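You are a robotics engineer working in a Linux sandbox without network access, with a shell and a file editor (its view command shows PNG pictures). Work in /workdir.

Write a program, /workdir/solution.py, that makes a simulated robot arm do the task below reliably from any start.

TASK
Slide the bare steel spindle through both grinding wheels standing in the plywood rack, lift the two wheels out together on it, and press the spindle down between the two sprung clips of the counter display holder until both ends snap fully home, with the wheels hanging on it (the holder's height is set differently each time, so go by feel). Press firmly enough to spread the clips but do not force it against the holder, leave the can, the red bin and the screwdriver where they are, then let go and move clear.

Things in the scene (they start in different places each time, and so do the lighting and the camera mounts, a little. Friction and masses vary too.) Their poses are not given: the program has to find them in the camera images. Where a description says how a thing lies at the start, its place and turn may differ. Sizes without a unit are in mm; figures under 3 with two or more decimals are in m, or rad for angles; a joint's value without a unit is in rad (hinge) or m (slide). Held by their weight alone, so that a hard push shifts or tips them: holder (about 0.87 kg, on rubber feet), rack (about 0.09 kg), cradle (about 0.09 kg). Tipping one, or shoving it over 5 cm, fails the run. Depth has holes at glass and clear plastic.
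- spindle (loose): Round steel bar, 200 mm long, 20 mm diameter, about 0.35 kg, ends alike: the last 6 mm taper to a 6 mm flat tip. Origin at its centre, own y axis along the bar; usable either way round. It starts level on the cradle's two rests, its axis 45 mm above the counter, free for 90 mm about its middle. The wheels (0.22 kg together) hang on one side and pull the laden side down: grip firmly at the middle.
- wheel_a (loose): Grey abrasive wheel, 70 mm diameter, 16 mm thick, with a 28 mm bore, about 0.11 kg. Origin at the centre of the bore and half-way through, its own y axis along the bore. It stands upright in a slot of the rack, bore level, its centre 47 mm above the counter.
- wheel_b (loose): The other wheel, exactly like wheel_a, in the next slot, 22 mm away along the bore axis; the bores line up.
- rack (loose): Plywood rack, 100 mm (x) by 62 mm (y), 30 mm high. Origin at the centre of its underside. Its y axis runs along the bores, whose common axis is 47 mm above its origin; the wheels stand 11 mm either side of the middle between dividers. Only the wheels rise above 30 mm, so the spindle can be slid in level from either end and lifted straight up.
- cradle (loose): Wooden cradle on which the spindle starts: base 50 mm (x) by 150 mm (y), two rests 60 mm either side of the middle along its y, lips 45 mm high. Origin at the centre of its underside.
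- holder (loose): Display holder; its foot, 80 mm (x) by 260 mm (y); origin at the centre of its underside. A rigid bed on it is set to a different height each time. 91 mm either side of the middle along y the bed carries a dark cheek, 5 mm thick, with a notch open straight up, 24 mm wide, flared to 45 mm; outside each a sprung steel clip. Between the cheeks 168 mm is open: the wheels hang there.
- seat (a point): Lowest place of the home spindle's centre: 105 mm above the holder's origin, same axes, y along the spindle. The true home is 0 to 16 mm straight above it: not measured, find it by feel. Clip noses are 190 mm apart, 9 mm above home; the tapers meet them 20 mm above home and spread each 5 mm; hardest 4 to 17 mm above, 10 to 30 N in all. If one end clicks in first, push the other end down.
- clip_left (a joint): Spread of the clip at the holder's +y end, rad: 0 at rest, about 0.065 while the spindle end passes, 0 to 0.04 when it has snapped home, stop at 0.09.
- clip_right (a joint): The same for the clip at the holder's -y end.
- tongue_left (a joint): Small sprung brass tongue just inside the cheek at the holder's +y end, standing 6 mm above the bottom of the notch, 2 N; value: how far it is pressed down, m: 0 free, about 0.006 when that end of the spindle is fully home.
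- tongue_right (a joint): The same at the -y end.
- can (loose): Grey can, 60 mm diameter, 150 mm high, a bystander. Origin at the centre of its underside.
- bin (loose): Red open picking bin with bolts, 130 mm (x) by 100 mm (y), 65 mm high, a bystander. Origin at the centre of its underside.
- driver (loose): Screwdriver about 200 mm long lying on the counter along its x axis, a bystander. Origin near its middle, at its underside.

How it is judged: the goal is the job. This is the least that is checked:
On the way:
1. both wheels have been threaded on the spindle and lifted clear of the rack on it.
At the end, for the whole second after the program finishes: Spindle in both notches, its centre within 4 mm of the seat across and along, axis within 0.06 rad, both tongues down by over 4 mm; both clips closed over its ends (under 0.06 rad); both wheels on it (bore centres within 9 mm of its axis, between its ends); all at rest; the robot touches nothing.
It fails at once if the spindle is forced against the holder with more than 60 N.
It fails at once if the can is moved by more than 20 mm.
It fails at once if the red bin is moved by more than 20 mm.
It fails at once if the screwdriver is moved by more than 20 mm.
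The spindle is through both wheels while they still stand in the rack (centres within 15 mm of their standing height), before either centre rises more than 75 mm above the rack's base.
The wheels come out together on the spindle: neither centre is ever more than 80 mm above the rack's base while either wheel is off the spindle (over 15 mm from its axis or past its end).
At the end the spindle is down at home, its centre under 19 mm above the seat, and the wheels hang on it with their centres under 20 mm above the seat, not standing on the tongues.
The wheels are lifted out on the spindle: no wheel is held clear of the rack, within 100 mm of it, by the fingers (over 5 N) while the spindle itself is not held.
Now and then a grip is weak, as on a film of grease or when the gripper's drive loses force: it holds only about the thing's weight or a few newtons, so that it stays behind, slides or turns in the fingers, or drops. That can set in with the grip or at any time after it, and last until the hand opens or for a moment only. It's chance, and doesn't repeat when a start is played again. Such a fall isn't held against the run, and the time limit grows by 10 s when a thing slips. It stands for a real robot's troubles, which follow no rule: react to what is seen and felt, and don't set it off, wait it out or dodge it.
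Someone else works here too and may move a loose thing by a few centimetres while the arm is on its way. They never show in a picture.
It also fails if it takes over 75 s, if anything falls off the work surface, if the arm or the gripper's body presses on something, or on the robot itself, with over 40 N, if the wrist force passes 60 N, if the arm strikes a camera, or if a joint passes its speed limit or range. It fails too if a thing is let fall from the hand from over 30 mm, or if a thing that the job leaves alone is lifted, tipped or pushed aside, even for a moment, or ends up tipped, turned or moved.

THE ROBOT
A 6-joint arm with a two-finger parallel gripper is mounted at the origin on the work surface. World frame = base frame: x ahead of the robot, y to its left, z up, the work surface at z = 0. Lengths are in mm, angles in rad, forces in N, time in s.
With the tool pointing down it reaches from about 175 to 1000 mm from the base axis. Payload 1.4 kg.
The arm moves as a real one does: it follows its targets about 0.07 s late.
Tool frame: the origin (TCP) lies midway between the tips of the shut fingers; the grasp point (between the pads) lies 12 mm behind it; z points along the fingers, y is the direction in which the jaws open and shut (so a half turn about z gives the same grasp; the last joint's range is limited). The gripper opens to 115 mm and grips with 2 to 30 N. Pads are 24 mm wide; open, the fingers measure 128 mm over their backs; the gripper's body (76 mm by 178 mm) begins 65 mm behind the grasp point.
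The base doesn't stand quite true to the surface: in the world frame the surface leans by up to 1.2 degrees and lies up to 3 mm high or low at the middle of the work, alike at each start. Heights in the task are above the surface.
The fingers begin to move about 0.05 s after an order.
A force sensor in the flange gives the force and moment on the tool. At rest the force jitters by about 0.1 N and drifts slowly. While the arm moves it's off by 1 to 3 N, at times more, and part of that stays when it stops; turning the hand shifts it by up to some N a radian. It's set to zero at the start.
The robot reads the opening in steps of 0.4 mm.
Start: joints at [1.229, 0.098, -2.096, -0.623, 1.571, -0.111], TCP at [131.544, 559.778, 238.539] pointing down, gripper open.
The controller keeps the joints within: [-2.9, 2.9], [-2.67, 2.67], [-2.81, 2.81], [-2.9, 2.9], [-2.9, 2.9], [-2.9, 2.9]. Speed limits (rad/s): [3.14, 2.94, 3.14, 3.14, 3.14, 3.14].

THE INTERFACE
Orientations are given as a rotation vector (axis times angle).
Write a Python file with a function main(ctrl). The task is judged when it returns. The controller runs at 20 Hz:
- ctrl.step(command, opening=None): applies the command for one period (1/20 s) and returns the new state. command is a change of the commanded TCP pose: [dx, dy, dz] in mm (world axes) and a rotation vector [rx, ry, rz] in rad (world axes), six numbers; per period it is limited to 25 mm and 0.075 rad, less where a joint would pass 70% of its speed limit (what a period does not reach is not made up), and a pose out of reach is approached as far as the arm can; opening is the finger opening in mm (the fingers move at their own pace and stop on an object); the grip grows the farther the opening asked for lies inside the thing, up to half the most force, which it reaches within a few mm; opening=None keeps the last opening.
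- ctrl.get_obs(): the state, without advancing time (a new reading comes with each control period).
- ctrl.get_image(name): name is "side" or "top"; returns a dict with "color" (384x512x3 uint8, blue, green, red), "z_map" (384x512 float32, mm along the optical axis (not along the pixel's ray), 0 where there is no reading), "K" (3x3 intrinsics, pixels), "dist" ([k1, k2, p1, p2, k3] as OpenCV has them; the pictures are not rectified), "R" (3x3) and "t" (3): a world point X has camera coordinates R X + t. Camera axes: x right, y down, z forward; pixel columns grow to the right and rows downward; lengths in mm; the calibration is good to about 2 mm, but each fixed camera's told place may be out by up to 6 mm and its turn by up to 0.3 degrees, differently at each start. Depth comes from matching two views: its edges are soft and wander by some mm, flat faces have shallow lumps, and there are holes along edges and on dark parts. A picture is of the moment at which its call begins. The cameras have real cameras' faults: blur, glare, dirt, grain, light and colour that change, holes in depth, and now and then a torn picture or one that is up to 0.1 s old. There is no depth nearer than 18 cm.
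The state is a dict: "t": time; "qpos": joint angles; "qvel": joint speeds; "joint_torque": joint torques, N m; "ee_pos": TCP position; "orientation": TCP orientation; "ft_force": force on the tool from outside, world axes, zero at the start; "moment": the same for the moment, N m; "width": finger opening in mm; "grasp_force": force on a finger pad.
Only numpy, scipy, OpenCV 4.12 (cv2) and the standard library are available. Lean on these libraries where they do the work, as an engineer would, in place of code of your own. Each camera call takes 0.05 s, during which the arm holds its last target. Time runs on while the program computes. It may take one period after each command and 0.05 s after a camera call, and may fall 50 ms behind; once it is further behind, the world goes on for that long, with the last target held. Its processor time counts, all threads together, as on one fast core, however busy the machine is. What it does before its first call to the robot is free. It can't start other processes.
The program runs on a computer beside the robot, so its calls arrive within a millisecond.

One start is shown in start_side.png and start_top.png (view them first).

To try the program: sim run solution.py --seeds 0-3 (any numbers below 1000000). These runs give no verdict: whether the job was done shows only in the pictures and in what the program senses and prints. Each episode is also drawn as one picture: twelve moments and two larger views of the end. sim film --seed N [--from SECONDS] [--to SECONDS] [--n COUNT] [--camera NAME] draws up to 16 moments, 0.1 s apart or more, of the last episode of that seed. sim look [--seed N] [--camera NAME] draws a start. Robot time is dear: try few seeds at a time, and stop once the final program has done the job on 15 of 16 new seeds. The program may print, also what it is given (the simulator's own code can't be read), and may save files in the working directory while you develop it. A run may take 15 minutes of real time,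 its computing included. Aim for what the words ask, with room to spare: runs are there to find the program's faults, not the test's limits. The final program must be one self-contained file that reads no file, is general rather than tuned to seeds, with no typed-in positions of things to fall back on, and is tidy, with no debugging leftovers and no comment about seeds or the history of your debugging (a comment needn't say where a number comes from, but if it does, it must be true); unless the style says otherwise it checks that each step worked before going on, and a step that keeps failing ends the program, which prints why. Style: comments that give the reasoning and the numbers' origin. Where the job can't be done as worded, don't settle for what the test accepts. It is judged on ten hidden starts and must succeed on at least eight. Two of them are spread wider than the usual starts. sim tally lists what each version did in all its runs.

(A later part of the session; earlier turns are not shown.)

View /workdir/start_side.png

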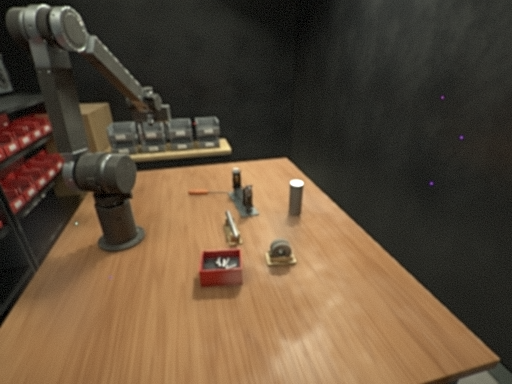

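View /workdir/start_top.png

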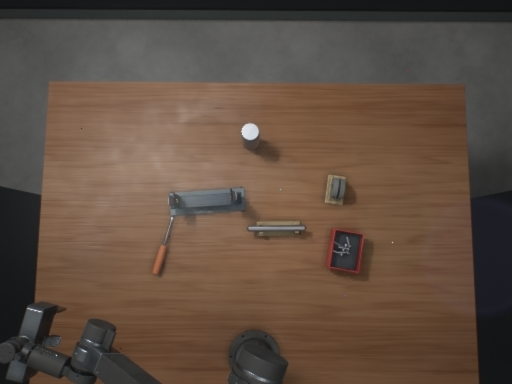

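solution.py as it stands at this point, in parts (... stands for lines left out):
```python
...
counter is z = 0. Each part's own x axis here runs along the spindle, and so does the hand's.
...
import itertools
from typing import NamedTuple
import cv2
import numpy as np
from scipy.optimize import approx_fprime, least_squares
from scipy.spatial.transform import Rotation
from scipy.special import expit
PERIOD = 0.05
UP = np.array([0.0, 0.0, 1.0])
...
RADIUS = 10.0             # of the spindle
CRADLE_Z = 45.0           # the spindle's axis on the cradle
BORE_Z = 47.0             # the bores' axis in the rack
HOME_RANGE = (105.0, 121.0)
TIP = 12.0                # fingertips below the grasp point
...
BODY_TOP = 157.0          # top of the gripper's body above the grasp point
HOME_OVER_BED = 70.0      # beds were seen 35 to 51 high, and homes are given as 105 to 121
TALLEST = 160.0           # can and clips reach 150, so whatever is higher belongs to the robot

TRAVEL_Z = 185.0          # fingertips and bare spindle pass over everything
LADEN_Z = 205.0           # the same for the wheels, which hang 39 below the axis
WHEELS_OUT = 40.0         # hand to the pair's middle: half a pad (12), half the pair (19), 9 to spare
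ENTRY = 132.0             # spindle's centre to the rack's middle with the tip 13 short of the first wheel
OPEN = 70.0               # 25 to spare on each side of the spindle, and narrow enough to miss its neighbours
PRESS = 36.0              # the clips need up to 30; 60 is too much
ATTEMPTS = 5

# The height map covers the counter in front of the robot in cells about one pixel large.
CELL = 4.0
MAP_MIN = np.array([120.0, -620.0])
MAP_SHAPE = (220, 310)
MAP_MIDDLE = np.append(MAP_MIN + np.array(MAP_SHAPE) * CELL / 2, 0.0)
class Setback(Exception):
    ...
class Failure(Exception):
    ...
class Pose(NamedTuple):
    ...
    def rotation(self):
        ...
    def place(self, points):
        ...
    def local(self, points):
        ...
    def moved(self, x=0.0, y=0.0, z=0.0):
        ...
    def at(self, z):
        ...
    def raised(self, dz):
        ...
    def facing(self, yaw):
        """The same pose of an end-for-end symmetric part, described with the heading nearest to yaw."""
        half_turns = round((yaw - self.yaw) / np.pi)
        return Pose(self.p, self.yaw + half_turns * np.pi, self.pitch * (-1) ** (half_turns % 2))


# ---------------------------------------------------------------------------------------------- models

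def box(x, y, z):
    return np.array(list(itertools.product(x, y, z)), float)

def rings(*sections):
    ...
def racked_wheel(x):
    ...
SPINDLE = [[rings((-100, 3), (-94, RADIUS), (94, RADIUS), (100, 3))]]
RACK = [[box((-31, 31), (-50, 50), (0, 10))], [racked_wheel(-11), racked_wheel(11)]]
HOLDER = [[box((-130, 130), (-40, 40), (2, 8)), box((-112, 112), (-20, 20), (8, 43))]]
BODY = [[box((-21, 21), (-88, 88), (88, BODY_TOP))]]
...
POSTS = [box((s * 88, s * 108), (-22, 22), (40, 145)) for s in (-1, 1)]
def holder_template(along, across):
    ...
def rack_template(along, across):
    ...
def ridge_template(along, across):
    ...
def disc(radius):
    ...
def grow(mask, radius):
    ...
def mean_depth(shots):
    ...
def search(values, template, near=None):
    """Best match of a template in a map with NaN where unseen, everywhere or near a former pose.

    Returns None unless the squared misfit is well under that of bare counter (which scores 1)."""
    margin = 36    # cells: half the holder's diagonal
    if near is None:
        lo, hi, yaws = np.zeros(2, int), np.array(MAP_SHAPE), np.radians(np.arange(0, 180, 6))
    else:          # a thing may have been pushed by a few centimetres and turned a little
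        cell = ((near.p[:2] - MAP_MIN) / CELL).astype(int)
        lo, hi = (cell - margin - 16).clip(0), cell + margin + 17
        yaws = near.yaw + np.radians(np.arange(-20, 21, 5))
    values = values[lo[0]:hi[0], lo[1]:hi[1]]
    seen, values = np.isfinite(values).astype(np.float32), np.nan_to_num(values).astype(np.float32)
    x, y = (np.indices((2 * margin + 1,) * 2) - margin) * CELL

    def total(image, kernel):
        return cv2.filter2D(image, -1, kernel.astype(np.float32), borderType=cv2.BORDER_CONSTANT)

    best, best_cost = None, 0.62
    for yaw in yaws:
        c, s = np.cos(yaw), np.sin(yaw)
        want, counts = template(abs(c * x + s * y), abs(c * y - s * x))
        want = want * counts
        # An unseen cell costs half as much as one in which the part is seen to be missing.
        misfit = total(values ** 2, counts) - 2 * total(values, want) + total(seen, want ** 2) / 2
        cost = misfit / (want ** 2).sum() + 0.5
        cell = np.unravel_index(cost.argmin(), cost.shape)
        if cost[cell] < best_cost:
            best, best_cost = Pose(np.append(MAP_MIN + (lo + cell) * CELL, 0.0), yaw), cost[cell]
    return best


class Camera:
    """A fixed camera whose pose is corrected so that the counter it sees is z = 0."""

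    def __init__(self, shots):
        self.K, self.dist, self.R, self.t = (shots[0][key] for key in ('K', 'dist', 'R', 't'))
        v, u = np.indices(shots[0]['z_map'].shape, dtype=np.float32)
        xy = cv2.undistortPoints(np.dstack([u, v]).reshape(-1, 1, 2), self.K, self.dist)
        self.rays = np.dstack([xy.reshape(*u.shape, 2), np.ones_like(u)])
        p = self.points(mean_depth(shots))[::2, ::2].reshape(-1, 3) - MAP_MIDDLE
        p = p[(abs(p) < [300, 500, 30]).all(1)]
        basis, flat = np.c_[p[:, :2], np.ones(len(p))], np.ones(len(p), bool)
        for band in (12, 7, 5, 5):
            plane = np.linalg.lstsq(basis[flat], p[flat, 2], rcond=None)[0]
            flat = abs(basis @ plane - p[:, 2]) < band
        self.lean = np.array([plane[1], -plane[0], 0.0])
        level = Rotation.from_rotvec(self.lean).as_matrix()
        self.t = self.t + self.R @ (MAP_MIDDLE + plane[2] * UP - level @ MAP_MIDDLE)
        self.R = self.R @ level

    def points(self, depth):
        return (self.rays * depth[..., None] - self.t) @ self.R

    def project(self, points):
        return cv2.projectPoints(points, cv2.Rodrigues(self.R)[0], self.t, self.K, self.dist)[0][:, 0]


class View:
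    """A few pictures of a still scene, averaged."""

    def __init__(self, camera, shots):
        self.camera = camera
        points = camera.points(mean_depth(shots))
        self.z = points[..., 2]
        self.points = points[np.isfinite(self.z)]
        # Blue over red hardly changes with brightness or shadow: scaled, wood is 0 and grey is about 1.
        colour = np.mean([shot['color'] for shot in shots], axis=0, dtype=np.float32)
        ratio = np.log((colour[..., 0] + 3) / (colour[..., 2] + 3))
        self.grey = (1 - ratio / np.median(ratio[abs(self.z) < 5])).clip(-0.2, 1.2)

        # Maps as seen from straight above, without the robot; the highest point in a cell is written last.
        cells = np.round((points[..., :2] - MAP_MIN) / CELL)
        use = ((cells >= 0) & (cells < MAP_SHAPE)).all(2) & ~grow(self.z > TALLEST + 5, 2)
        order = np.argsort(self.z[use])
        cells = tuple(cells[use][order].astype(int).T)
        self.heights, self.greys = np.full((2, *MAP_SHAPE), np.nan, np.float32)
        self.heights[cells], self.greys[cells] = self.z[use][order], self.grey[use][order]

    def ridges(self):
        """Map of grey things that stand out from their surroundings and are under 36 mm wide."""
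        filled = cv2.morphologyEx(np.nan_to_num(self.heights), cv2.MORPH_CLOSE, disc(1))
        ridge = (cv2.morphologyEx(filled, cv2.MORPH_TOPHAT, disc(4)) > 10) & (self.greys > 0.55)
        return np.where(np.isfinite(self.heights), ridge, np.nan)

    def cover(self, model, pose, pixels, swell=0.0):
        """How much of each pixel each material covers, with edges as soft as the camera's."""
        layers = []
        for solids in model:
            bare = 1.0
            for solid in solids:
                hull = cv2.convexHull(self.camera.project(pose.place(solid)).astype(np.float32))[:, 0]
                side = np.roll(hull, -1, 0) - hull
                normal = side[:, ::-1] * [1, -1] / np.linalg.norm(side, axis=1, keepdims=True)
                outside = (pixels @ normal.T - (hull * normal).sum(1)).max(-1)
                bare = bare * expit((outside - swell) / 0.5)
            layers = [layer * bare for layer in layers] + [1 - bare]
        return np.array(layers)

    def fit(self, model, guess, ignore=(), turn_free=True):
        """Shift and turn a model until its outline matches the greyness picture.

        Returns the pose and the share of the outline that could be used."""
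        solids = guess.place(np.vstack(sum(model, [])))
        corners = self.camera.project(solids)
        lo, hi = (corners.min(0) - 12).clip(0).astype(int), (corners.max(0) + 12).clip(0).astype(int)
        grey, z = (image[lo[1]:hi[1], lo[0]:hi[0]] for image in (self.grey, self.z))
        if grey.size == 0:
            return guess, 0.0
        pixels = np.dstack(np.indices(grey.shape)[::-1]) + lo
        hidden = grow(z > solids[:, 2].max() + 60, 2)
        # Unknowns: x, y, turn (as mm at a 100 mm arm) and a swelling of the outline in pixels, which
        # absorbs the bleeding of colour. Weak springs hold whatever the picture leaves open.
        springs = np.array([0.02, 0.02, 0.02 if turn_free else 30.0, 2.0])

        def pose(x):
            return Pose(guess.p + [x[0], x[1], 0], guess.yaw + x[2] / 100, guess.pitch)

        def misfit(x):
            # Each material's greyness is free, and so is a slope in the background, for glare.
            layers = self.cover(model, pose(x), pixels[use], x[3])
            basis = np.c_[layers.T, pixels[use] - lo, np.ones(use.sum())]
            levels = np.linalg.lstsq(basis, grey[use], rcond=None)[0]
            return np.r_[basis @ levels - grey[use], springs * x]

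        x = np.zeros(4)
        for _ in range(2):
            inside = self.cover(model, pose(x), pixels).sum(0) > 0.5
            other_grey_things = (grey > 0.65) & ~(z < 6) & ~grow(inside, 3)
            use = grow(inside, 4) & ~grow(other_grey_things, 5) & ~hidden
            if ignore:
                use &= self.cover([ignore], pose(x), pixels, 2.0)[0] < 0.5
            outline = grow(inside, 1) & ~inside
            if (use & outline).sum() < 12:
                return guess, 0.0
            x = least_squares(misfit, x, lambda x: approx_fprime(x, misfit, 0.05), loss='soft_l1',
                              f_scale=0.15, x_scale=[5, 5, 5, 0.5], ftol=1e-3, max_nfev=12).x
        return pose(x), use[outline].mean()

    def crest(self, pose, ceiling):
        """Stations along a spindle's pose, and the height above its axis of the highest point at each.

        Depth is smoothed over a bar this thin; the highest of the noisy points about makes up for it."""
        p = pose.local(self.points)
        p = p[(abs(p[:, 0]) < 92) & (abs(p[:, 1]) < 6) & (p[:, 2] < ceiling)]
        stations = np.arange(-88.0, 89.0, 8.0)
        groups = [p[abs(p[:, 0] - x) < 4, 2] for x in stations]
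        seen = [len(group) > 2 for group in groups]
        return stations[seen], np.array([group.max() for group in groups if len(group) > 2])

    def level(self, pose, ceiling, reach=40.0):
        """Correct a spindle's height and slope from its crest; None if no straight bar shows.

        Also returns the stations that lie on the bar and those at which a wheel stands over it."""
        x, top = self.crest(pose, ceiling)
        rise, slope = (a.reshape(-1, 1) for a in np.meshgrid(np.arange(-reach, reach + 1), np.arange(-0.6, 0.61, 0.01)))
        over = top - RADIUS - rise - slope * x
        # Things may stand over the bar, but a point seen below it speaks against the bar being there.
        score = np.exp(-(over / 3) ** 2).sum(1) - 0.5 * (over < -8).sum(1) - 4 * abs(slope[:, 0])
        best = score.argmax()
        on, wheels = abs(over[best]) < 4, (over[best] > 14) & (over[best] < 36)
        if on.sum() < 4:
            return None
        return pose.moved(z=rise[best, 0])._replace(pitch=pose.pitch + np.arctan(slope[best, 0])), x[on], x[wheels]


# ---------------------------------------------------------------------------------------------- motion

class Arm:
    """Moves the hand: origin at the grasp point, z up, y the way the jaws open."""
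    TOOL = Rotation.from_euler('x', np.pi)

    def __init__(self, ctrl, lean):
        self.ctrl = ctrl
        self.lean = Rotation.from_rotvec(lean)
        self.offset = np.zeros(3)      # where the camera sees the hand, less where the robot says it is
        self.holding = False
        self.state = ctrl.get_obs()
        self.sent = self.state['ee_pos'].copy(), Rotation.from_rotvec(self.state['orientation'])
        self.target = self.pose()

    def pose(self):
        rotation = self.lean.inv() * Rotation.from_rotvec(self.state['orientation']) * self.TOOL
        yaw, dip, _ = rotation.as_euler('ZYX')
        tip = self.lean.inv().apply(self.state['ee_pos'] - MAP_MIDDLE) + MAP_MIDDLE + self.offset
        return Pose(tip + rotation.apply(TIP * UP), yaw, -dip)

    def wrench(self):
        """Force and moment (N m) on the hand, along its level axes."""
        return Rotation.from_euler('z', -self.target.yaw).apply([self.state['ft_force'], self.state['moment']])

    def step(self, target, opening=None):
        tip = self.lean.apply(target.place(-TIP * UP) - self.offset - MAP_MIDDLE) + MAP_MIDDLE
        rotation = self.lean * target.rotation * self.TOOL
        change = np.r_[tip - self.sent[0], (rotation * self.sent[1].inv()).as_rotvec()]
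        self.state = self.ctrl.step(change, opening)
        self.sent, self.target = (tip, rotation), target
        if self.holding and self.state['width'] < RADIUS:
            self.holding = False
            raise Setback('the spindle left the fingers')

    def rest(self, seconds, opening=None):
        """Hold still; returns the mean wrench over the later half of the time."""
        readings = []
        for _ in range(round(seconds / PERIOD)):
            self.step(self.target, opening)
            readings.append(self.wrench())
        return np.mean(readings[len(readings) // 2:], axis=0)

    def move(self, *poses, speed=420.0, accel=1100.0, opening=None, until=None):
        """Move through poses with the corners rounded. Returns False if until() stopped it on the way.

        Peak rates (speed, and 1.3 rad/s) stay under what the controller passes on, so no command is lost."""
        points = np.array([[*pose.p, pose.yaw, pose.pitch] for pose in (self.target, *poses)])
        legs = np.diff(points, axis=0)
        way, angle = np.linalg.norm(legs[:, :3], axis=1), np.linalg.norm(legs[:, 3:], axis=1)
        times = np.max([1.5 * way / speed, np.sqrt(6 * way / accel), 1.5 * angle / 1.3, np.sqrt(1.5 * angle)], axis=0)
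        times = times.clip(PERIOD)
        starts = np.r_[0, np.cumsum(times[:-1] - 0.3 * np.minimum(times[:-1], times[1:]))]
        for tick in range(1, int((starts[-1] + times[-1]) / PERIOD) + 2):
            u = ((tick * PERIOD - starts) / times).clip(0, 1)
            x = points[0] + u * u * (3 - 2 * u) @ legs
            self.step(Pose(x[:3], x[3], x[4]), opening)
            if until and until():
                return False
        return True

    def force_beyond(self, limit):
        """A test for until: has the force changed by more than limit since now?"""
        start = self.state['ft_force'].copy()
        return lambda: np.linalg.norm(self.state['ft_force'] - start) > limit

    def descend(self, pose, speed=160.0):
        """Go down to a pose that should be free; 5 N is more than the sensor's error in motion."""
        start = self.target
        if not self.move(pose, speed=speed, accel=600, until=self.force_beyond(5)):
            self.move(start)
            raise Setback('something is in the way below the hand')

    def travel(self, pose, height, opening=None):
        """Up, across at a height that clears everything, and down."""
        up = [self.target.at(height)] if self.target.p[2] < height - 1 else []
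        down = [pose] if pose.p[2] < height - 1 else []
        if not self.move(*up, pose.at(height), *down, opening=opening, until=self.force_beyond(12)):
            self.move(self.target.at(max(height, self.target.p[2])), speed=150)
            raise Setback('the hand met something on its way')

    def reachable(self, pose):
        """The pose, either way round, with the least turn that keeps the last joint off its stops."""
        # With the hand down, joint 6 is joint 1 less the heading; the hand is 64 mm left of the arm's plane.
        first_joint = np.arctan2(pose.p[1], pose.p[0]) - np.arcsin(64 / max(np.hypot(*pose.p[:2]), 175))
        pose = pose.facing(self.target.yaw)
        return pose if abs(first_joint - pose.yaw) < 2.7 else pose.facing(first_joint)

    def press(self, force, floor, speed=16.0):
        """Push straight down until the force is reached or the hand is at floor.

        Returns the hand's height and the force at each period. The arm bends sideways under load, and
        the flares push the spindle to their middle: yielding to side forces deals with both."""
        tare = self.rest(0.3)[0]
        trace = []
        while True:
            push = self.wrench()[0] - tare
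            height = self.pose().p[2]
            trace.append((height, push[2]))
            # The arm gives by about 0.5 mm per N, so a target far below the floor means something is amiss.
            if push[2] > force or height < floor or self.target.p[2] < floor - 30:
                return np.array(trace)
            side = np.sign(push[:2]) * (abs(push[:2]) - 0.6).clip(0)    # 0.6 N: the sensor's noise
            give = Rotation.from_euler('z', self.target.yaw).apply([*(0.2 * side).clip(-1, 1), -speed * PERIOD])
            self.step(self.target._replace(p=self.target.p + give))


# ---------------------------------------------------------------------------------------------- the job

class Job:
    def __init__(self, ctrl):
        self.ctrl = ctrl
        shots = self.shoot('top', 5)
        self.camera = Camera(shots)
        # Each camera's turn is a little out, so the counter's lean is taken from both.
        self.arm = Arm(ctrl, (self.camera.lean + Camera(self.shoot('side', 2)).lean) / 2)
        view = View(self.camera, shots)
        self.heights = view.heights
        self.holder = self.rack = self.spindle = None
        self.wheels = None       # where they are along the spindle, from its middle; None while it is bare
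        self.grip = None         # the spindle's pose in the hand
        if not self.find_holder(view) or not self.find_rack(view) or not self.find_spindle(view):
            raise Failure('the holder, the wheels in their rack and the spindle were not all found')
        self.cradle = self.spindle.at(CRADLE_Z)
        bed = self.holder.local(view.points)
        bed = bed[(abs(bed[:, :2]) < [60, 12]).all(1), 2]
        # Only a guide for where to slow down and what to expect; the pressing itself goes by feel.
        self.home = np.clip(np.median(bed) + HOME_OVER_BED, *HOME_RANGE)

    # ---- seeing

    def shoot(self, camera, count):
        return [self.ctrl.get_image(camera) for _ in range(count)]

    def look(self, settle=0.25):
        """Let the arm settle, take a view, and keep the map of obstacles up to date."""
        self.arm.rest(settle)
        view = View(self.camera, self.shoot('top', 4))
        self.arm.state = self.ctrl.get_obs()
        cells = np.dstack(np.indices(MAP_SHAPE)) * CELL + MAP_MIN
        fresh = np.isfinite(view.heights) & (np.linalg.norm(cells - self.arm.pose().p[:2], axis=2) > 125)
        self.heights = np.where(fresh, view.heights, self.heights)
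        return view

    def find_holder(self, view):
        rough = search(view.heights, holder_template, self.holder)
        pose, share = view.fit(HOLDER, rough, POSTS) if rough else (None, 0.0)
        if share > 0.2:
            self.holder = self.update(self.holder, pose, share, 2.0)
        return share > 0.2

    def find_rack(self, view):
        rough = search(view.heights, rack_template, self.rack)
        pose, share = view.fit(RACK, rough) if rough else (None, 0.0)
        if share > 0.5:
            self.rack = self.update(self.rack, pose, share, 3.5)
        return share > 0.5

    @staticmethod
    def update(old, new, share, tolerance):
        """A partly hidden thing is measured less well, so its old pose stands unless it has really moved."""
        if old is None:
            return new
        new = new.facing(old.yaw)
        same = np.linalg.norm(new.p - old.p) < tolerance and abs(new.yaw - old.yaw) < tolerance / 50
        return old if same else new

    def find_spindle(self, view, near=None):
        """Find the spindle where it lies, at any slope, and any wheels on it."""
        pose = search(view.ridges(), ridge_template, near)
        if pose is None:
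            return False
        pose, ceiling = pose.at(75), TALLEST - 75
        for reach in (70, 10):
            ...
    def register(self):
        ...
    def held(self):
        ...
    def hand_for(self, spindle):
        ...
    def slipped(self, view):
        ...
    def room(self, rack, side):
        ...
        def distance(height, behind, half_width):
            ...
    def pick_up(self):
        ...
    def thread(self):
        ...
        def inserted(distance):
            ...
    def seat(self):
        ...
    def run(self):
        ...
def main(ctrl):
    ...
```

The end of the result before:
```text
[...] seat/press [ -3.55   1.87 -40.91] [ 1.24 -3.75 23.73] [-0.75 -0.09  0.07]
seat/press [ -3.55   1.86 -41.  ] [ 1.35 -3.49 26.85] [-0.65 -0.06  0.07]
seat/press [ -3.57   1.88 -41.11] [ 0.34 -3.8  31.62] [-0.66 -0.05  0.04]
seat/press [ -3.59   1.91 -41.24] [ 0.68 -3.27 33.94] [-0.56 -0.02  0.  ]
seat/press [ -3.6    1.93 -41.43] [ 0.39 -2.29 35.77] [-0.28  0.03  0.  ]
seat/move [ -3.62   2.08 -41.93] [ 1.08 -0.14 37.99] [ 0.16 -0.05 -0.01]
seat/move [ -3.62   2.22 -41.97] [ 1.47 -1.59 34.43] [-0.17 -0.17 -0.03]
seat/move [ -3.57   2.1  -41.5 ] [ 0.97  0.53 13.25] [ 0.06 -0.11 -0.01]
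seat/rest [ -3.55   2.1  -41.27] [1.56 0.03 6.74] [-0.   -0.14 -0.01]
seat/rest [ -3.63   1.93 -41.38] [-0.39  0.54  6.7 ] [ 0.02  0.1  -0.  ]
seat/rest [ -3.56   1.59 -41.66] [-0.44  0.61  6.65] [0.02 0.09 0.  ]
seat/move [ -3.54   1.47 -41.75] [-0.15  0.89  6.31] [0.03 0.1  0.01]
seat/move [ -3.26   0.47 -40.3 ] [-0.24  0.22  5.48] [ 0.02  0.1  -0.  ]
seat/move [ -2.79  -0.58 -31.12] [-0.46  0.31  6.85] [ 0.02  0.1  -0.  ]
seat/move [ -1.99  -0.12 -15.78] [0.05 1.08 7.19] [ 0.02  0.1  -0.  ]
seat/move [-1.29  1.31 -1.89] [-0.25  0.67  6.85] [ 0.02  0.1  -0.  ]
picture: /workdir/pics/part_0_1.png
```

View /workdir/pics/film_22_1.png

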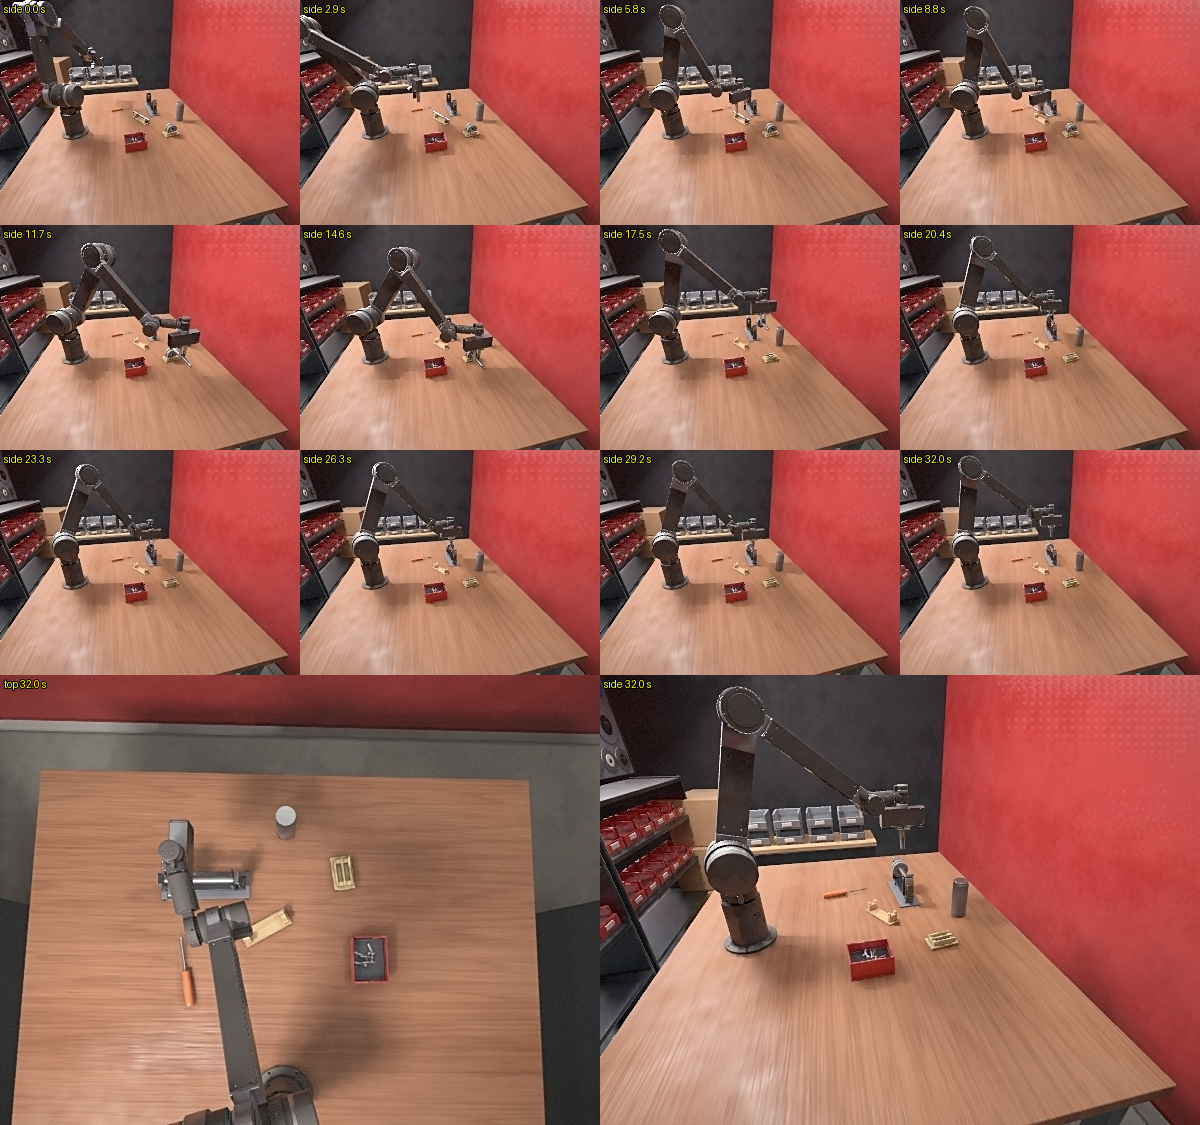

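```bash
cd /workdir; python3 - <<'E'
s=open('solution.py').read()
s=s.replace('''        cell = np.unravel_index(cost.argmin(), cost.shape)
''','''        cell = np.unravel_index(np.where(window, cost, np.inf).argmin(), cost.shape)
''')
s=s.replace('''    seen, values = np.isfinite''','''    window = np.ones(values.shape, bool) if near is None else (abs(np.indices(values.shape).T + lo - cell) <= 16).all(2).T
    seen, values = np.isfinite''')
s=s.replace('''            if ignore:
                use &= self.cover([ignore], pose(x), pixels, 2.0)[0] < 0.5
            outline = grow(inside, 1) & ~inside
''','''            outline = grow(inside, 1) & ~inside
            if ignore:
                wanted = self.cover([ignore], pose(x), pixels, 2.0)[0] < 0.5
                use, outline = use & wanted, outline & wanted
''')
s=s.replace("PRESS = 36.0              # the clips need up to 30; 60 is too much","PRESS = 32.0              # the clips need up to 30; 60 is too much")
a=s.index("    def press(");b=s.index("# ---------------------------------------------------------------------------------------------- the job")
s=s[:a]+'''    def press(self, force, floor, speed, yield_above=(np.inf, np.inf)):
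        """Push down until the force is reached; returns the hand's height then, or None if it sank to floor.

        The arm bends sideways under load. While the hand is higher than yield_above (one height for its x
        axis, one for y) it follows side forces, so that ramps can guide it; below, it keeps its place."""
        tare = self.rest(0.25)[0]
        level = Rotation.from_euler('z', self.target.yaw)
        place = level.inv().apply(self.pose().p)[:2]
        # The arm gives by about 0.5 mm per N, so the target runs ahead of the hand, but never by 30 mm.
        while self.target.p[2] > floor - 30:
            push, now = self.wrench()[0] - tare, level.inv().apply(self.pose().p)
            if push[2] > force:
                return now[2] + 0.04 * push[2]    # a hard stop was measured to give by 0.04 mm per N
            if now[2] < floor:
                break
            yielding = now[2] > np.array(yield_above)
            place = np.where(yielding, now[:2], place)
            side = np.sign(push[:2]) * (abs(push[:2]) - 0.6).clip(0)    # 0.6 N: the sensor's noise
            sideways = np.where(yielding, 0.2 * side, 0.3 * (place - now[:2])).clip(-1, 1)
            # Slowing as the force grows keeps the overshoot from the arm's lag to a few N.
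            down = np.interp(push[2], [0, force], [speed, 9.0]) * PERIOD
            self.step(self.target._replace(p=self.target.p + level.apply([*sideways, -down])))
        return None

    def release(self):
        """Take the load off the arm, so that it does not spring, and open just enough to come away."""
        self.holding = False
        self.move(self.target._replace(p=self.pose().p))
        self.rest(0.3, opening=NARROW)


'''+s[b:]
s=s.replace("PRESS =","NARROW = 44.0             # 12 to spare on each side, where room is scarce\nPRESS =",1)
a=s.index("class Job:")
s=s[:a]+'''class Fixture:
    """The rack or the holder: it stands on the counter, and someone may move it."""

    def __init__(self, name, template, model, ignore=()):
        self.name, self.template, self.model, self.ignore = name, template, model, ignore
        self.pose = None

    def locate(self, view):
        """Measure it again. Returns whether its pose can now be relied on.

        A view in which much of it is hidden is less exact, and only serves to confirm the known pose."""
        rough = search(view.heights, self.template, self.pose)
        if rough is None:
            return False
        seen, share = view.fit(self.model, rough, self.ignore)
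        print('DBG', self.name, round(share, 2), self.pose and (self.pose.local(seen.p).round(1), round(seen.facing(self.pose.yaw).yaw - self.pose.yaw, 3)))
        if share > 0.8 or self.pose is None and share > 0.5:
            self.pose = seen.facing(np.pi / 2)
            return True
        return share > 0.2 and self.pose is not None and self.pose.agrees(seen, 5)


class Job:
    def __init__(self, ctrl):
        self.ctrl = ctrl
        shots = self.shoot('top', 5)
        self.camera = Camera(shots)
        # Each camera's turn is a little out, so the counter's lean is taken from both.
        self.arm = Arm(ctrl, (self.camera.lean + Camera(self.shoot('side', 2)).lean) / 2)
        view = View(self.camera, shots)
        self.heights = view.heights
        self.holder = Fixture('holder', holder_template, HOLDER, POSTS)
        self.rack = Fixture('rack', rack_template, RACK)
        for fixture in (self.holder, self.rack):
            if not fixture.locate(view):
                raise Failure(f'the {fixture.name} was not found')
        self.spindle = self.cradle = view.spindle()[0]    # where it was last seen lying, and its first place
        if self.spindle is None:
            raise Failure('the spindle was not found')
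        self.wheels = None    # their middle along the spindle's x axis; None while the spindle is bare
        self.grip = None      # the spindle's pose in the hand
        self.load = None      # the wrench with the wheels lifted; None until they are
        bed = self.holder.pose.local(view.points)
        bed = bed[(abs(bed[:, :2]) < [60, 12]).all(1), 2]
        # Good to about 2 mm: a guide to where to slow down and a check on what is felt.
        self.home = np.clip(np.median(bed) + HOME_OVER_BED, *HOME_RANGE)

    # ---- seeing

    def shoot(self, camera, count):
        return [self.ctrl.get_image(camera) for _ in range(count)]

    def look(self, settle=0.25):
        """Let the arm settle, take a view, and keep the map of obstacles up to date."""
        self.arm.rest(settle)
        view = View(self.camera, self.shoot('top', 4))
        self.arm.state = self.ctrl.get_obs()
        cells = np.dstack(np.indices(MAP_SHAPE)) * CELL + MAP_MIN
        fresh = np.isfinite(view.heights) & (np.linalg.norm(cells - self.arm.pose().p[:2], axis=2) > 125)
        self.heights = np.where(fresh, view.heights, self.heights)
        return view

    def look_from(self, distance, bearing, height):
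        """Take the hand aside, to a place given from the robot's base, and look."""
        place = np.array([distance * np.cos(bearing), distance * np.sin(bearing), height])
        joint = self.arm.first_joint(place)
        self.arm.travel(Pose(place, np.clip(self.arm.target.yaw, joint - 2.6, joint + 2.6)), height)
        return self.look()

    def look_clear(self, fixture, height):
        """Measure a fixture with the hand 280 mm to its right: the forearm then hides none of it."""
        x, y, _ = fixture.pose.p
        if not fixture.locate(self.look_from(np.hypot(x, y), np.arctan2(y, x) - 280 / np.hypot(x, y), height)):
            raise Setback(f'the {fixture.name} is not to be seen')

    def approach(self, fixture, above, height):
        """Go to the pose above() and make sure there that the fixture has not been moved meanwhile."""
        self.arm.travel(above(), height)
        view = self.look()
        if not fixture.locate(view):
            self.look_clear(fixture, height)
            self.arm.travel(above(), height)
            return self.look()
        return view

    def register(self):
        """Measure the camera's offset on the gripper's body.

        It is held under the camera, where no side face shows, and across the forearm, so both ends show."""
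        arm = self.arm
        below = -self.camera.t @ self.camera.R
        for x in (below[0], below[0] - 70):
            arm.travel(Pose(np.array([x, below[1], TRAVEL_Z]), 0.1), TRAVEL_Z, OPEN)
            view = self.look(0.3)
            hand = arm.pose()
            top = hand.local(view.points) - BODY_TOP * UP
            top = top[(abs(top) < [13, 76, 16]).all(1) & (abs(top[:, 1]) > 40), 2]
            if len(top) < 30:
                continue
            seen, share = view.fit(BODY, hand.moved(z=np.median(top)), turn_free=False)
            # The camera's stated errors add up to about 15 mm here.
            if share > 0.5 and seen.agrees(hand, 18):
                arm.offset = seen.p - hand.p
                arm.target = arm.target._replace(p=arm.target.p + arm.offset)
                print('DBG reg', arm.offset.round(1), round(share, 2), round(self.home, 1))
                return
        raise Failure('the gripper was not recognised in the top camera')

    def survey(self):
        """Look at the whole scene, with the hand drawn back beside the base, and see how things lie."""
        view = self.look_from(330, np.copysign(1.0, self.arm.target.p[1]), LADEN_Z)
        self.holder.locate(view)
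        racked = self.rack.locate(view)
        self.spindle, wheels = view.spindle()
        print('DBG survey', self.spindle, wheels, racked)
        if self.spindle is None:
            raise Failure('the spindle is lost')
        # Two wheels cover 32 mm of the spindle, so at least four of the stations 8 mm apart.
        self.wheels, self.load = np.mean(wheels) if len(wheels) >= 4 else None, None
        if self.wheels is None and not racked:
            raise Failure('the wheels are neither both on the spindle nor both in the rack')

    def held(self):
        """Where the spindle is if it has not slipped."""
        hand = self.arm.pose()
        return Pose(hand.place(self.grip.p), hand.yaw, hand.pitch + self.grip.pitch)

    def hand_for(self, spindle):
        """The hand's pose that puts the spindle at the given one."""
        return spindle._replace(pitch=spindle.pitch - self.grip.pitch).moved(*-self.grip.p)

    def slipped(self, view):
        """See whether the spindle has sunk or turned in the fingers, and note its new pose if so."""
        expected = self.held()
        seen, stations, _ = view.level(expected, 55, reach=14)
        if seen is None:
            raise Setback('the spindle is not to be seen in the hand')
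        error = expected.local(seen.place(np.outer(stations, [1, 0, 0])))[:, 2]
        print('DBG slip?', error[[0, -1]].round(1), stations[[0, -1]], len(stations))
        if abs(error).max() < 4.5:    # three times the scatter of the crest's height
            return False
        hand = self.arm.pose()
        self.grip = Pose(hand.local(seen.p) * [1, 0, 1], 0.0, seen.pitch - hand.pitch)
        return True

    def room(self, side):
        """Clearance of the spindle and the hand when threading along the rack's x axis (1) or against it."""
        def distance(height, behind, half_width):
            tall = cv2.medianBlur((self.heights > height).astype(np.uint8), 3)
            p = self.rack.pose.local(np.insert(np.argwhere(tall) * CELL + MAP_MIN, 2, 0, axis=1))
            p = p[np.hypot(p[:, 0], p[:, 1]) > 65]    # not the rack itself
            x = -side * p[:, 0]
            gaps = np.hypot(np.maximum(-x, x - behind).clip(0), (abs(p[:, 1]) - half_width).clip(0))
            return gaps.min(initial=np.inf)
        # The fingertips pass 35 mm above the counter, the gripper's body 112 mm.
        return min(distance(27, ENTRY + 100, RADIUS), distance(27, ENTRY + 12, 20), distance(100, ENTRY + 55, 89))

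    def spindle_in_holder(self):
        p = self.holder.pose.local(self.spindle.place([[-90, 0, 0], [90, 0, 0]]))
        return (abs(abs(p[:, 0]) - 90) < 15).all() and (abs(p[:, 1]) < 15).all() and (p[:, 2] > self.home - 8).all()

    def wheels_in_rack(self):
        return np.linalg.norm(self.rack.pose.local(self.spindle.place([self.wheels, 0, 0])) - BORE_Z * UP) < 15

    def turn_spindle(self, spindle):
        """Adopt another description of the lying spindle's pose, which may be the other way round."""
        if self.wheels is not None and np.cos(spindle.yaw - self.spindle.yaw) < 0:
            self.wheels = -self.wheels
        self.spindle = spindle

    def free_middle(self):
        """The place along the spindle nearest to its middle at which the fingers miss the wheels."""
        if self.wheels is None or abs(self.wheels) > 36:
            return 0.0
        return self.wheels - np.copysign(36, self.wheels)

    # ---- steps

    def pick_up(self):
        """Grip the spindle where it lies, square in the fingers."""
        arm = self.arm
        self.turn_spindle(arm.reachable(self.spindle))
        on_cradle = self.wheels is None and self.spindle.p[2] == CRADLE_Z
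        arm.travel(self.spindle.moved(self.free_middle()).raised(50), TRAVEL_Z, OPEN if on_cradle else NARROW)
        if on_cradle:
            seen = self.look().spindle(self.spindle)[0]
            print('DBG hover', seen and self.spindle.local(seen.p).round(1))
            if seen is None or not seen.agrees(self.spindle, 6):
                raise Setback('the spindle is not where it was')
            self.cradle = self.spindle
        grasp = self.spindle.moved(self.free_middle())
        # On the bare counter the fingertips stop 3 mm short of it; the pads still reach past the axis.
        arm.descend(grasp.at(max(grasp.p[2], TIP + 3 + 12 * abs(grasp.pitch))))
        arm.rest(0.15)
        arm.rest(0.55, opening=0)
        if abs(arm.state['width'] - 2 * RADIUS) > 3:
            raise Setback('the fingers did not close on the spindle')
        arm.holding = True
        self.grip = Pose(arm.pose().local(self.spindle.p) * [1, 0, 1])

    def lift_bare(self):
        arm = self.arm
        arm.move(self.hand_for(self.spindle.raised(35)._replace(pitch=0.0)), speed=120, accel=600)
        view = self.look()
        self.rack.locate(view)
        if self.slipped(view):
            raise Setback('the spindle slipped as it was lifted')

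    def racked(self, side, distance):
        """The hand's pose with the spindle's end `side` towards the rack and its centre at a distance."""
        return self.hand_for(self.rack.pose.facing(self.arm.target.yaw).moved(-side * distance, 0, BORE_Z))

    def thread(self):
        """Slide the spindle through both bores."""
        arm = self.arm
        nudge = np.zeros(3)
        for _ in range(3):
            # Given room, come from the right: there the forearm does not hide the rack.
            way = 1 if self.room(1) >= min(self.room(-1), 20) else -1
            heading = arm.reachable(self.rack.pose.moved(-way * ENTRY)).yaw
            side = way * round(np.cos(heading - self.rack.pose.yaw))

            def entry():
                return self.hand_for(self.rack.pose.facing(heading).moved(-side * ENTRY, 0, BORE_Z))

            view = self.approach(self.rack, lambda: entry().raised(65), TRAVEL_Z)
            self.holder.locate(view)
            if self.slipped(view):
                raise Setback('the spindle slipped on the way to the rack')
            print('DBG room', round(self.room(1)), round(self.room(-1)), way)
            if self.room(way) < 2:
                continue
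            if not entry().raised(65).agrees(arm.target, 3):
                arm.move(entry().raised(65))
            arm.descend(entry().moved(*nudge))
            if self.slipped(self.look()):
                raise Setback('the spindle slipped on the way to the rack')
            # The light rack slides at about 1.5 N. A push on the tip shows best as a moment: the sensor
            # is 0.18 m above it, so 0.2 N m is about 1 N, and five times the moment's error in motion.
            free = arm.rest(0.15)
            if arm.move(self.racked(side, WHEELS_OUT).moved(*nudge), speed=80,
                        until=lambda: np.linalg.norm((arm.wrench() - free)[1, :2]) > 0.2):
                self.spindle, self.wheels = self.held(), side * WHEELS_OUT
                return
            # The tip's taper pushes towards the middle of the bore: aim 2 mm that way next time.
            push = (arm.rest(0.2) - free)[0] * [0, 1, 1]
            print('DBG snag', push, self.held().local(self.rack.pose.p))
            nudge += 2 * push / max(np.linalg.norm(push), 0.6)
            arm.move(entry(), speed=120)
            self.look_clear(self.rack, TRAVEL_Z)
        raise Failure('the spindle could not be threaded: it catches, or there is no room beside the rack')

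    def lift_from_rack(self):
        """Raise the wheels a little way in their slots, where they can be set back if the grip fails."""
        arm = self.arm
        side = np.sign(self.wheels)
        threaded = arm.target
        bare = arm.rest(0.2)
        arm.move(threaded.raised(18), speed=60)
        self.load = arm.rest(0.3)
        # The pair's 2.2 N at 40 mm make 0.086 N m; one wheel alone would give at most 0.055.
        moment = side * (self.load - bare)[1, 1]
        print('DBG wheels', side, (self.load - bare).round(3).ravel())
        if moment < 0.06 or self.slipped(self.look(0.05)):
            arm.move(threaded, speed=60)
            arm.release()
            raise Setback('the wheels did not come up on the spindle')

    def lift_fallen(self):
        """Take up a spindle that lies with the wheels on it: level it about them, then lift."""
        arm = self.arm
        side = np.sign(self.wheels)
        if self.wheels_in_rack():
            level = Pose(self.spindle.place([self.wheels, 0, 0]), self.spindle.yaw).moved(-self.wheels)
            reach = max(WHEELS_OUT, 36 - side * self.grip.p[0])
            arm.move(self.hand_for(level.at(BORE_Z)), self.racked(side, reach), speed=50)
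            self.wheels = side * reach
            self.lift_from_rack()
            return
        level = Pose(self.spindle.place([self.wheels, 0, 0]), self.spindle.yaw).moved(-self.wheels, 0, 25)
        arm.move(self.hand_for(level), speed=60)
        self.load = arm.rest(0.3)
        if abs(self.wheels) > 55:
            self.gather_wheels()

    def gather_wheels(self):
        """Raise the laden end until the wheels slide back against the fingers, clear of the cheeks."""
        arm = self.arm
        level = self.held().at(LADEN_Z + 30)._replace(pitch=0.0)
        arm.move(self.hand_for(level))
        arm.move(self.hand_for(level._replace(pitch=0.7 * np.sign(self.wheels))))
        arm.rest(0.5)
        arm.move(self.hand_for(level))
        self.wheels = np.copysign(31, self.wheels) - self.grip.p[0]
        self.load = arm.rest(0.3)

    def seat(self):
        """Carry the laden spindle to the holder, press it down until it stops, and let go."""
        arm = self.arm
        heading = arm.reachable(self.holder.pose).yaw

        def over(height):
            return self.hand_for(self.holder.pose.facing(heading).at(height))

        view = self.approach(self.holder, lambda: over(LADEN_Z), LADEN_Z)
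        change = arm.rest(0.15) - self.load
        print('DBG load', change.round(3).ravel())
        if change[0, 2] > 1.2 and np.sign(self.wheels) * change[1, 1] < -0.05:
            self.wheels = None
            raise Setback('the wheels came off the spindle')
        if self.slipped(view) and np.sign(self.wheels) * self.grip.pitch < -0.2:
            self.gather_wheels()
        if not over(LADEN_Z).agrees(arm.target, 2):
            arm.move(over(LADEN_Z))
        arm.descend(over(self.home + 38))    # the clips' tops stand about 25 above home
        # The notches' flares guide it across all the way. Along, the clips centre it only while both
        # tapers ride on them: further down the end that clicks first would draw it off centre.
        home = over(self.home).p[2]
        z = arm.press(PRESS, home - 8, 22, yield_above=(home + 18, -np.inf))
        print('DBG press', z and round(z - home, 1), self.holder.pose.facing(heading).local(self.held().p).round(1))
        self.spindle = self.held()
        arm.release()

    def confirm(self):
        """Press on the spindle with the shut fingertips, which cannot slip as a grip can, and feel its height.

        An end that hangs on its clip is at least 9 mm high: over the 65 mm between the two touches that
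        makes 3 mm of slope, and with both ends hanging the middle is 9 mm too high."""
        arm = self.arm
        self.turn_spindle(arm.reachable(self.holder.pose))
        middle, bare_end = self.free_middle(), -65 * np.sign(self.wheels)
        home = self.home + RADIUS + TIP
        above = self.spindle.at(home + 30)
        if np.linalg.norm(arm.target.p[:2] - above.p[:2]) > 40 or abs(arm.target.yaw - above.yaw) > 0.1:
            arm.travel(above.moved(middle).at(LADEN_Z), LADEN_Z)
        arm.move(above.moved(middle))
        arm.rest(0.3, opening=0)
        for _ in range(3):
            heights = []
            for x, force in ((middle, PRESS - 2), (bare_end, PRESS / 2)):
                arm.move(above.moved(x))
                heights.append(arm.press(force, home - 8, 35))
                if heights[-1] is None:
                    raise Setback('the spindle is not in the holder')
                above = above.at(heights[-1] + 10)
                arm.move(above.moved(x))
            print('DBG felt', np.round(np.array(heights) - home, 1))
            if heights[0] < home + 5 and abs(heights[0] - heights[1]) < 1.5:
                return
        raise Failure('the spindle does not go home')

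    def put_back(self):
        """Lay the bare spindle on its cradle, so that it can be gripped anew."""
        arm = self.arm
        arm.travel(self.hand_for(arm.reachable(self.cradle).raised(25)), TRAVEL_Z)
        arm.press(5, CRADLE_Z - 15, 30, yield_above=(np.inf, -np.inf))    # 5 N: more than its weight
        arm.release()

    def attempt(self):
        """Carry on from whatever state things are in."""
        arm = self.arm
        if not arm.holding and not (self.wheels is not None and self.spindle_in_holder()):
            self.pick_up()
            if self.wheels is None:
                self.lift_bare()
                self.thread()
                self.lift_from_rack()
            else:
                self.lift_fallen()
        if arm.holding:
            self.seat()
        self.confirm()

    def recover(self):
        """Get back to a known state. A laden spindle that is still held stays in the hand."""
        arm = self.arm
        if arm.holding and self.wheels is None:
            self.put_back()
        if not arm.holding:
            arm.rest(0.3, opening=max(NARROW, arm.state['width']))
            self.survey()

    def run(self):
        self.register()
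        setback = None
        for _ in range(ATTEMPTS):
            try:
                if setback:
                    self.recover()
                self.attempt()
                break
            except Setback as reason:
                print('Setback:', reason, 'DBG', self.arm.state['t'])
                setback = reason
        else:
            raise Failure(f'too many setbacks, the last: {setback}')
        self.survey()
        if self.wheels is None or not self.spindle_in_holder():
            raise Failure('the spindle felt home, but it is not seen there with both wheels')
        print('Done: the spindle is home with both wheels on it.')


def main(ctrl):
    try:
        Job(ctrl).run()
    except (Failure, Setback) as reason:
        print('Stopped:', reason)
'''
s=s.replace('''        Also returns the stations that lie on the bar and those at which a wheel stands over it."""''','''        Also returns the stations that lie on the bar and those at which a wheel stands over it."""''')
s=s.replace('''            return None
        return pose.moved(z=rise[best, 0])._replace(pitch=pose.pitch + np.arctan(slope[best, 0])), x[on], x[wheels]
''','''            return None, [], []
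        return pose.moved(z=rise[best, 0])._replace(pitch=pose.pitch + np.arctan(slope[best, 0])), x[on], x[wheels]

    def spindle(self, near=None):
        """Find the spindle where it lies, at any slope. Returns its pose (or None) and the wheels' stations."""
        pose = search(self.ridges(), ridge_template, near)
        if pose is None:
            return None, []
        pose = pose.at(TALLEST / 2)
        for ceiling, reach in ((TALLEST / 2, 75), (50, 10)):
            pose, _, wheels = self.level(pose, ceiling, reach)
            if pose is None:
                return None, []
            pose = self.fit(SPINDLE, pose)[0]
        # On the cradle its height and slope are known better than they can be seen.
        if abs(pose.p[2] - CRADLE_Z) < 4 and abs(pose.pitch) < 0.05 and len(wheels) < 4:
            pose = Pose(pose.at(CRADLE_Z).p, pose.yaw)
        return pose, wheels
''')
s=s.replace('''** (half_turns % 2))
''','''** (half_turns % 2))

    def agrees(self, other, tolerance):
        """Whether two poses of such a part lie within tolerance, a turn counting at an arm of 60 mm."""
        other = other.facing(self.yaw)
        return max(np.linalg.norm(other.p - self.p), 60 * abs(other.yaw - self.yaw),
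                   60 * abs(other.pitch - self.pitch)) < tolerance
''')
a=s.index("    def reachable(");b=s.index("    def press(")
s=s[:a]+'''    @staticmethod
    def first_joint(place):
        """Joint 1 for a place of the hand; by the start pose the hand is 64 mm left of the arm's plane."""
        return np.arctan2(place[1], place[0]) - np.arcsin(64 / max(np.hypot(*place[:2]), 175))

    def reachable(self, pose):
        """The pose, either way round, with the least turn that keeps joint 6 (joint 1 less yaw) off its stops."""
        joint, pose = self.first_joint(pose.p), pose.facing(self.target.yaw)
        return pose if abs(joint - pose.yaw) < 2.65 else pose.facing(joint)

'''+s[b:]
s=s.replace('''        yaw, dip, _ = rotation.as_euler('ZYX')
''','''        yaw, dip, _ = rotation.as_euler('ZYX')
        joints = self.state['qpos']
        yaw += 2 * np.pi * round((joints[0] - joints[5] - yaw) / (2 * np.pi))    # counted on past half a turn
''')
s=s.replace('''        up = [self.target.at(height)]''','''        height = max(height, pose.p[2])
        up = [self.target.at(height)]''')
open('solution.py','w').write(s)
E
rm data/r_*; cat solution.py wrap.py > dev.py; sim run dev.py --seeds 2,4,5,6 || true
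```

```text
seed 2: ran (51.9 s, 2.65 s of it while the program computed)
  peaks (forces smoothed over 0.04 s; joint_speed as a share of its limit): {'wrist_N': 30.53, 'joint_speed': 0.44}; upsets: ['holder was moved 19 mm at 6.7 s']
  printed:
    ID 963009
    DBG holder 1.0 None
    DBG rack 1.0 None
    DBG reg [1.4 2.  3.5] 0.79 115.7
    DBG hover [-1.9  0.6  0. ]
    Setback: the spindle left the fingers DBG 8.1917
    DBG holder 1.0 (array([ -6.6, -17.6,   0. ]), np.float64(-0.001))
    DBG rack 1.0 (array([-0.4, -0. ,  0. ]), np.float64(-0.002))
    DBG survey Pose(p=array([ 470.01658171, -135.26047261,   45.        ]), yaw=np.float64(1.072122370720209), pitch=0.0) [] True
    DBG hover [-1.1  1.   0. ]
    DBG rack 1.0 (array([0.1, 0.2, 0. ]), np.float64(0.003))
    DBG slip? [-4.6  0.6] [-88.  88.] 11
    Setback: the spindle slipped as it was lifted DBG 16.2417
    DBG holder 1.0 (array([0., 0., 0.]), np.float64(0.0))
    DBG rack 1.0 (array([ 0.1, -0. ,  0. ]), np.float64(0.001))
    DBG survey Pose(p=array([ 474.6094994 , -136.24295145,   45.        ]), yaw=np.float64(1.061112399153875), pitch=0.0) [] True
    DBG hover [-1.   0.8  0. ]
    DBG rack 1.0 (array([-0.,  0.,  0.]), np.float64(0.0))
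    DBG slip? [-2.9 -1.1] [-88.  88.] 11
    DBG rack 0.63 (array([1.8, 0.7, 0. ]), np.float64(-0.025))
    DBG holder 1.0 (array([0.1, 0.1, 0. ]), np.float64(0.001))
    DBG slip? [-0.  0.] [-88.  88.] 8
    DBG room 161 315 1
    DBG slip? [-0.1 -1.9] [-88.  88.] 6
    DBG wheels 1.0 [ 0.27   0.618 -2.344 -0.006  0.083  0.01 ]
    DBG slip? [ 0.9 -0.8] [-88.  80.] 6
    DBG holder 0.55 (array([-0.2, -0.6,  0. ]), np.float64(-0.002))
    DBG load [ 0.084 -0.403  0.273  0.002  0.     0.002]
    DBG slip? [ 0.8 -2.8] [-88.  88.] 5
    DBG press -0.4 [ -1.3   0.2 114. ]
    DBG felt [-0.8 -0.2]
    DBG rack 1.0 (array([-0.2, -0.3,  0. ]), np.float64(0.0))
    DBG survey Pose(p=array([ 661.91574576, -243.38351927,  114.00019994]), yaw=np.float64(1.4753922970429874), pitch=np.float64(1.1102230246251565e-15)) [40. 48. 64. 72.] True
    Stopped: the spindle felt home, but it is not seen there with both wheels
seed 4: ran (33.4 s, 1.6 s of it while the program computed)
  peaks (forces smoothed over 0.04 s; joint_speed as a share of its limit): {'wrist_N': 31.01, 'joint_speed': 0.38}
  printed:
    ID 941823
    DBG holder 1.0 None
    DBG rack 1.0 None
    DBG reg [-3.4  1.8  3.3] 0.63 115.9
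    DBG hover [-0.2 -0.2  0. ]
    DBG rack 1.0 (array([ 0. , -0.2,  0. ]), np.float64(0.001))
    DBG slip? [1. 1.] [-88.  88.] 9
    DBG rack 1.0 (array([-0.1,  0.3,  0. ]), np.float64(0.002))
    DBG holder 1.0 (array([ 0.3, -0. ,  0. ]), np.float64(0.003))
    DBG slip? [ 0.8 -2.8] [-88.  88.] 11
    DBG room 101 78 1
    DBG slip? [-1. -1.] [-88.  88.] 11
    DBG wheels 1.0 [ 3.890e-01 -4.410e-01 -2.714e+00  1.000e-03  6.200e-02  6.000e-03]
    DBG slip? [ 0.8 -2.8] [-88.  88.] 5
    DBG holder 0.54 (array([-0.2,  0.3,  0. ]), np.float64(-0.003))
    DBG load [-1.823 -1.331 -0.123 -0.041  0.085  0.002]
    DBG slip? [ 1.6 -3.6] [-88.  88.] 8
    DBG press 0.1 [ -0.6  -0.6 114.6]
    DBG felt [-1.4 -1.1]
    DBG rack 1.0 (array([-1.2,  2.7,  0. ]), np.float64(-0.028))
    DBG survey Pose(p=array([588., 172., 116.]), yaw=np.float64(1.7802358370342162), pitch=np.float64(1.1102230246251565e-15)) [88.] True
    Stopped: the spindle felt home, but it is not seen there with both wheels
seed 5: ran (37.37 s, 1.67 s of it while the program computed)
  peaks (forces smoothed over 0.04 s; joint_speed as a share of its limit): {'wrist_N': 30.69, 'joint_speed': 0.41}
  printed:
    ID 64751
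    DBG holder 1.0 None
    DBG rack 1.0 None
    DBG reg [-1.1  0.6  3.3] 0.79 106.4
    DBG hover [-1.8  0.1  0. ]
    DBG rack 1.0 (array([-0.1,  0. ,  0. ]), np.float64(-0.002))
    DBG slip? [ 0.8 -2.8] [-88.  88.] 8
    DBG rack 0.95 (array([-0.2, -0. ,  0. ]), np.float64(-0.0))
    DBG holder 1.0 (array([0.1, 0. , 0. ]), np.float64(-0.001))
    DBG slip? [-1.1 -1.5] [-88. -48.] 6
    DBG room 101 45 1
    DBG slip? [-1. -1.] [-88. -48.] 6
    DBG wheels -1.0 [ 2.870e-01  1.590e-01 -2.551e+00  6.000e-03 -8.000e-02 -1.000e-03]
    Setback: the spindle is not to be seen in the hand DBG 16.625
    DBG holder 0.16 (array([-0., -2.,  0.]), np.float64(-0.015))
    DBG holder 1.0 (array([-0.,  0.,  0.]), np.float64(-0.0))
    DBG load [-0.19   0.455  0.322  0.036  0.027  0.002]
    DBG slip? [0.1 1.9] [-88.  88.] 11
    DBG press -0.2 [ -0.4   0.8 105. ]
    DBG felt [-0.8 -0.6]
    DBG rack 1.0 (array([ 2.1, -0. ,  0. ]), np.float64(-0.002))
    DBG survey Pose(p=array([151.19435524, 409.36648006,  15.84888595]), yaw=np.float64(2.5695672498702686), pitch=np.float64(-0.3287472271073089)) [16. 24. 40.] True
    Stopped: the spindle felt home, but it is not seen there with both wheels
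seed 6: ran (32.36 s, 1.56 s of it while the program computed)
  peaks (forces smoothed over 0.04 s; joint_speed as a share of its limit): {'wrist_N': 31.28, 'joint_speed': 0.39}
  printed:
    ID 941843
    DBG holder 1.0 None
    DBG rack 1.0 None
    DBG reg [-1.5 -1.3  2.6] 0.8 120.5
    DBG hover [0.9 0.5 0. ]
    DBG rack 1.0 (array([0. , 0.1, 0. ]), np.float64(-0.007))
    DBG slip? [ 1.6 -3.6] [-88.  88.] 9
    DBG rack 1.0 (array([-0.2,  0. ,  0. ]), np.float64(-0.007))
    DBG holder 1.0 (array([0.2, 0.2, 0. ]), np.float64(0.001))
    DBG slip? [ 2.6 -2.6] [-88.  88.] 8
    DBG room 59 0 1
    DBG slip? [1.9 0.1] [-88.  88.] 7
    DBG wheels 1.0 [ 0.37   0.379 -2.666  0.014  0.082  0.007]
    DBG slip? [1. 1.] [-88.  88.] 5
    DBG holder 0.55 (array([-0.3, -0.2,  0. ]), np.float64(0.001))
    DBG load [-0.429 -0.647  0.288 -0.021  0.016  0.004]
    DBG slip? [-0.1 -1.9] [-88.  88.] 10
    DBG press 1.7 [  0.2  -1.1 120.9]
    DBG felt [ 0.2 -0.2]
    DBG rack 1.0 (array([1. , 1.6, 0. ]), np.float64(0.016))
    DBG survey Pose(p=array([599.35772672, 218.17407123, 120.00019994]), yaw=np.float64(1.6828554921768268), pitch=np.float64(1.1102230246251565e-15)) [64. 72. 80. 88.] True
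    Stopped: the spindle felt home, but it is not seen there with both wheels
seed 2 drawn, picture: /workdir/pics/film_26_2.png
seed 4 drawn, picture: /workdir/pics/film_26_4.png
seed 5 drawn, picture: /workdir/pics/film_26_5.png
seed 6 drawn, picture: /workdir/pics/film_26_6.png
4 run
```

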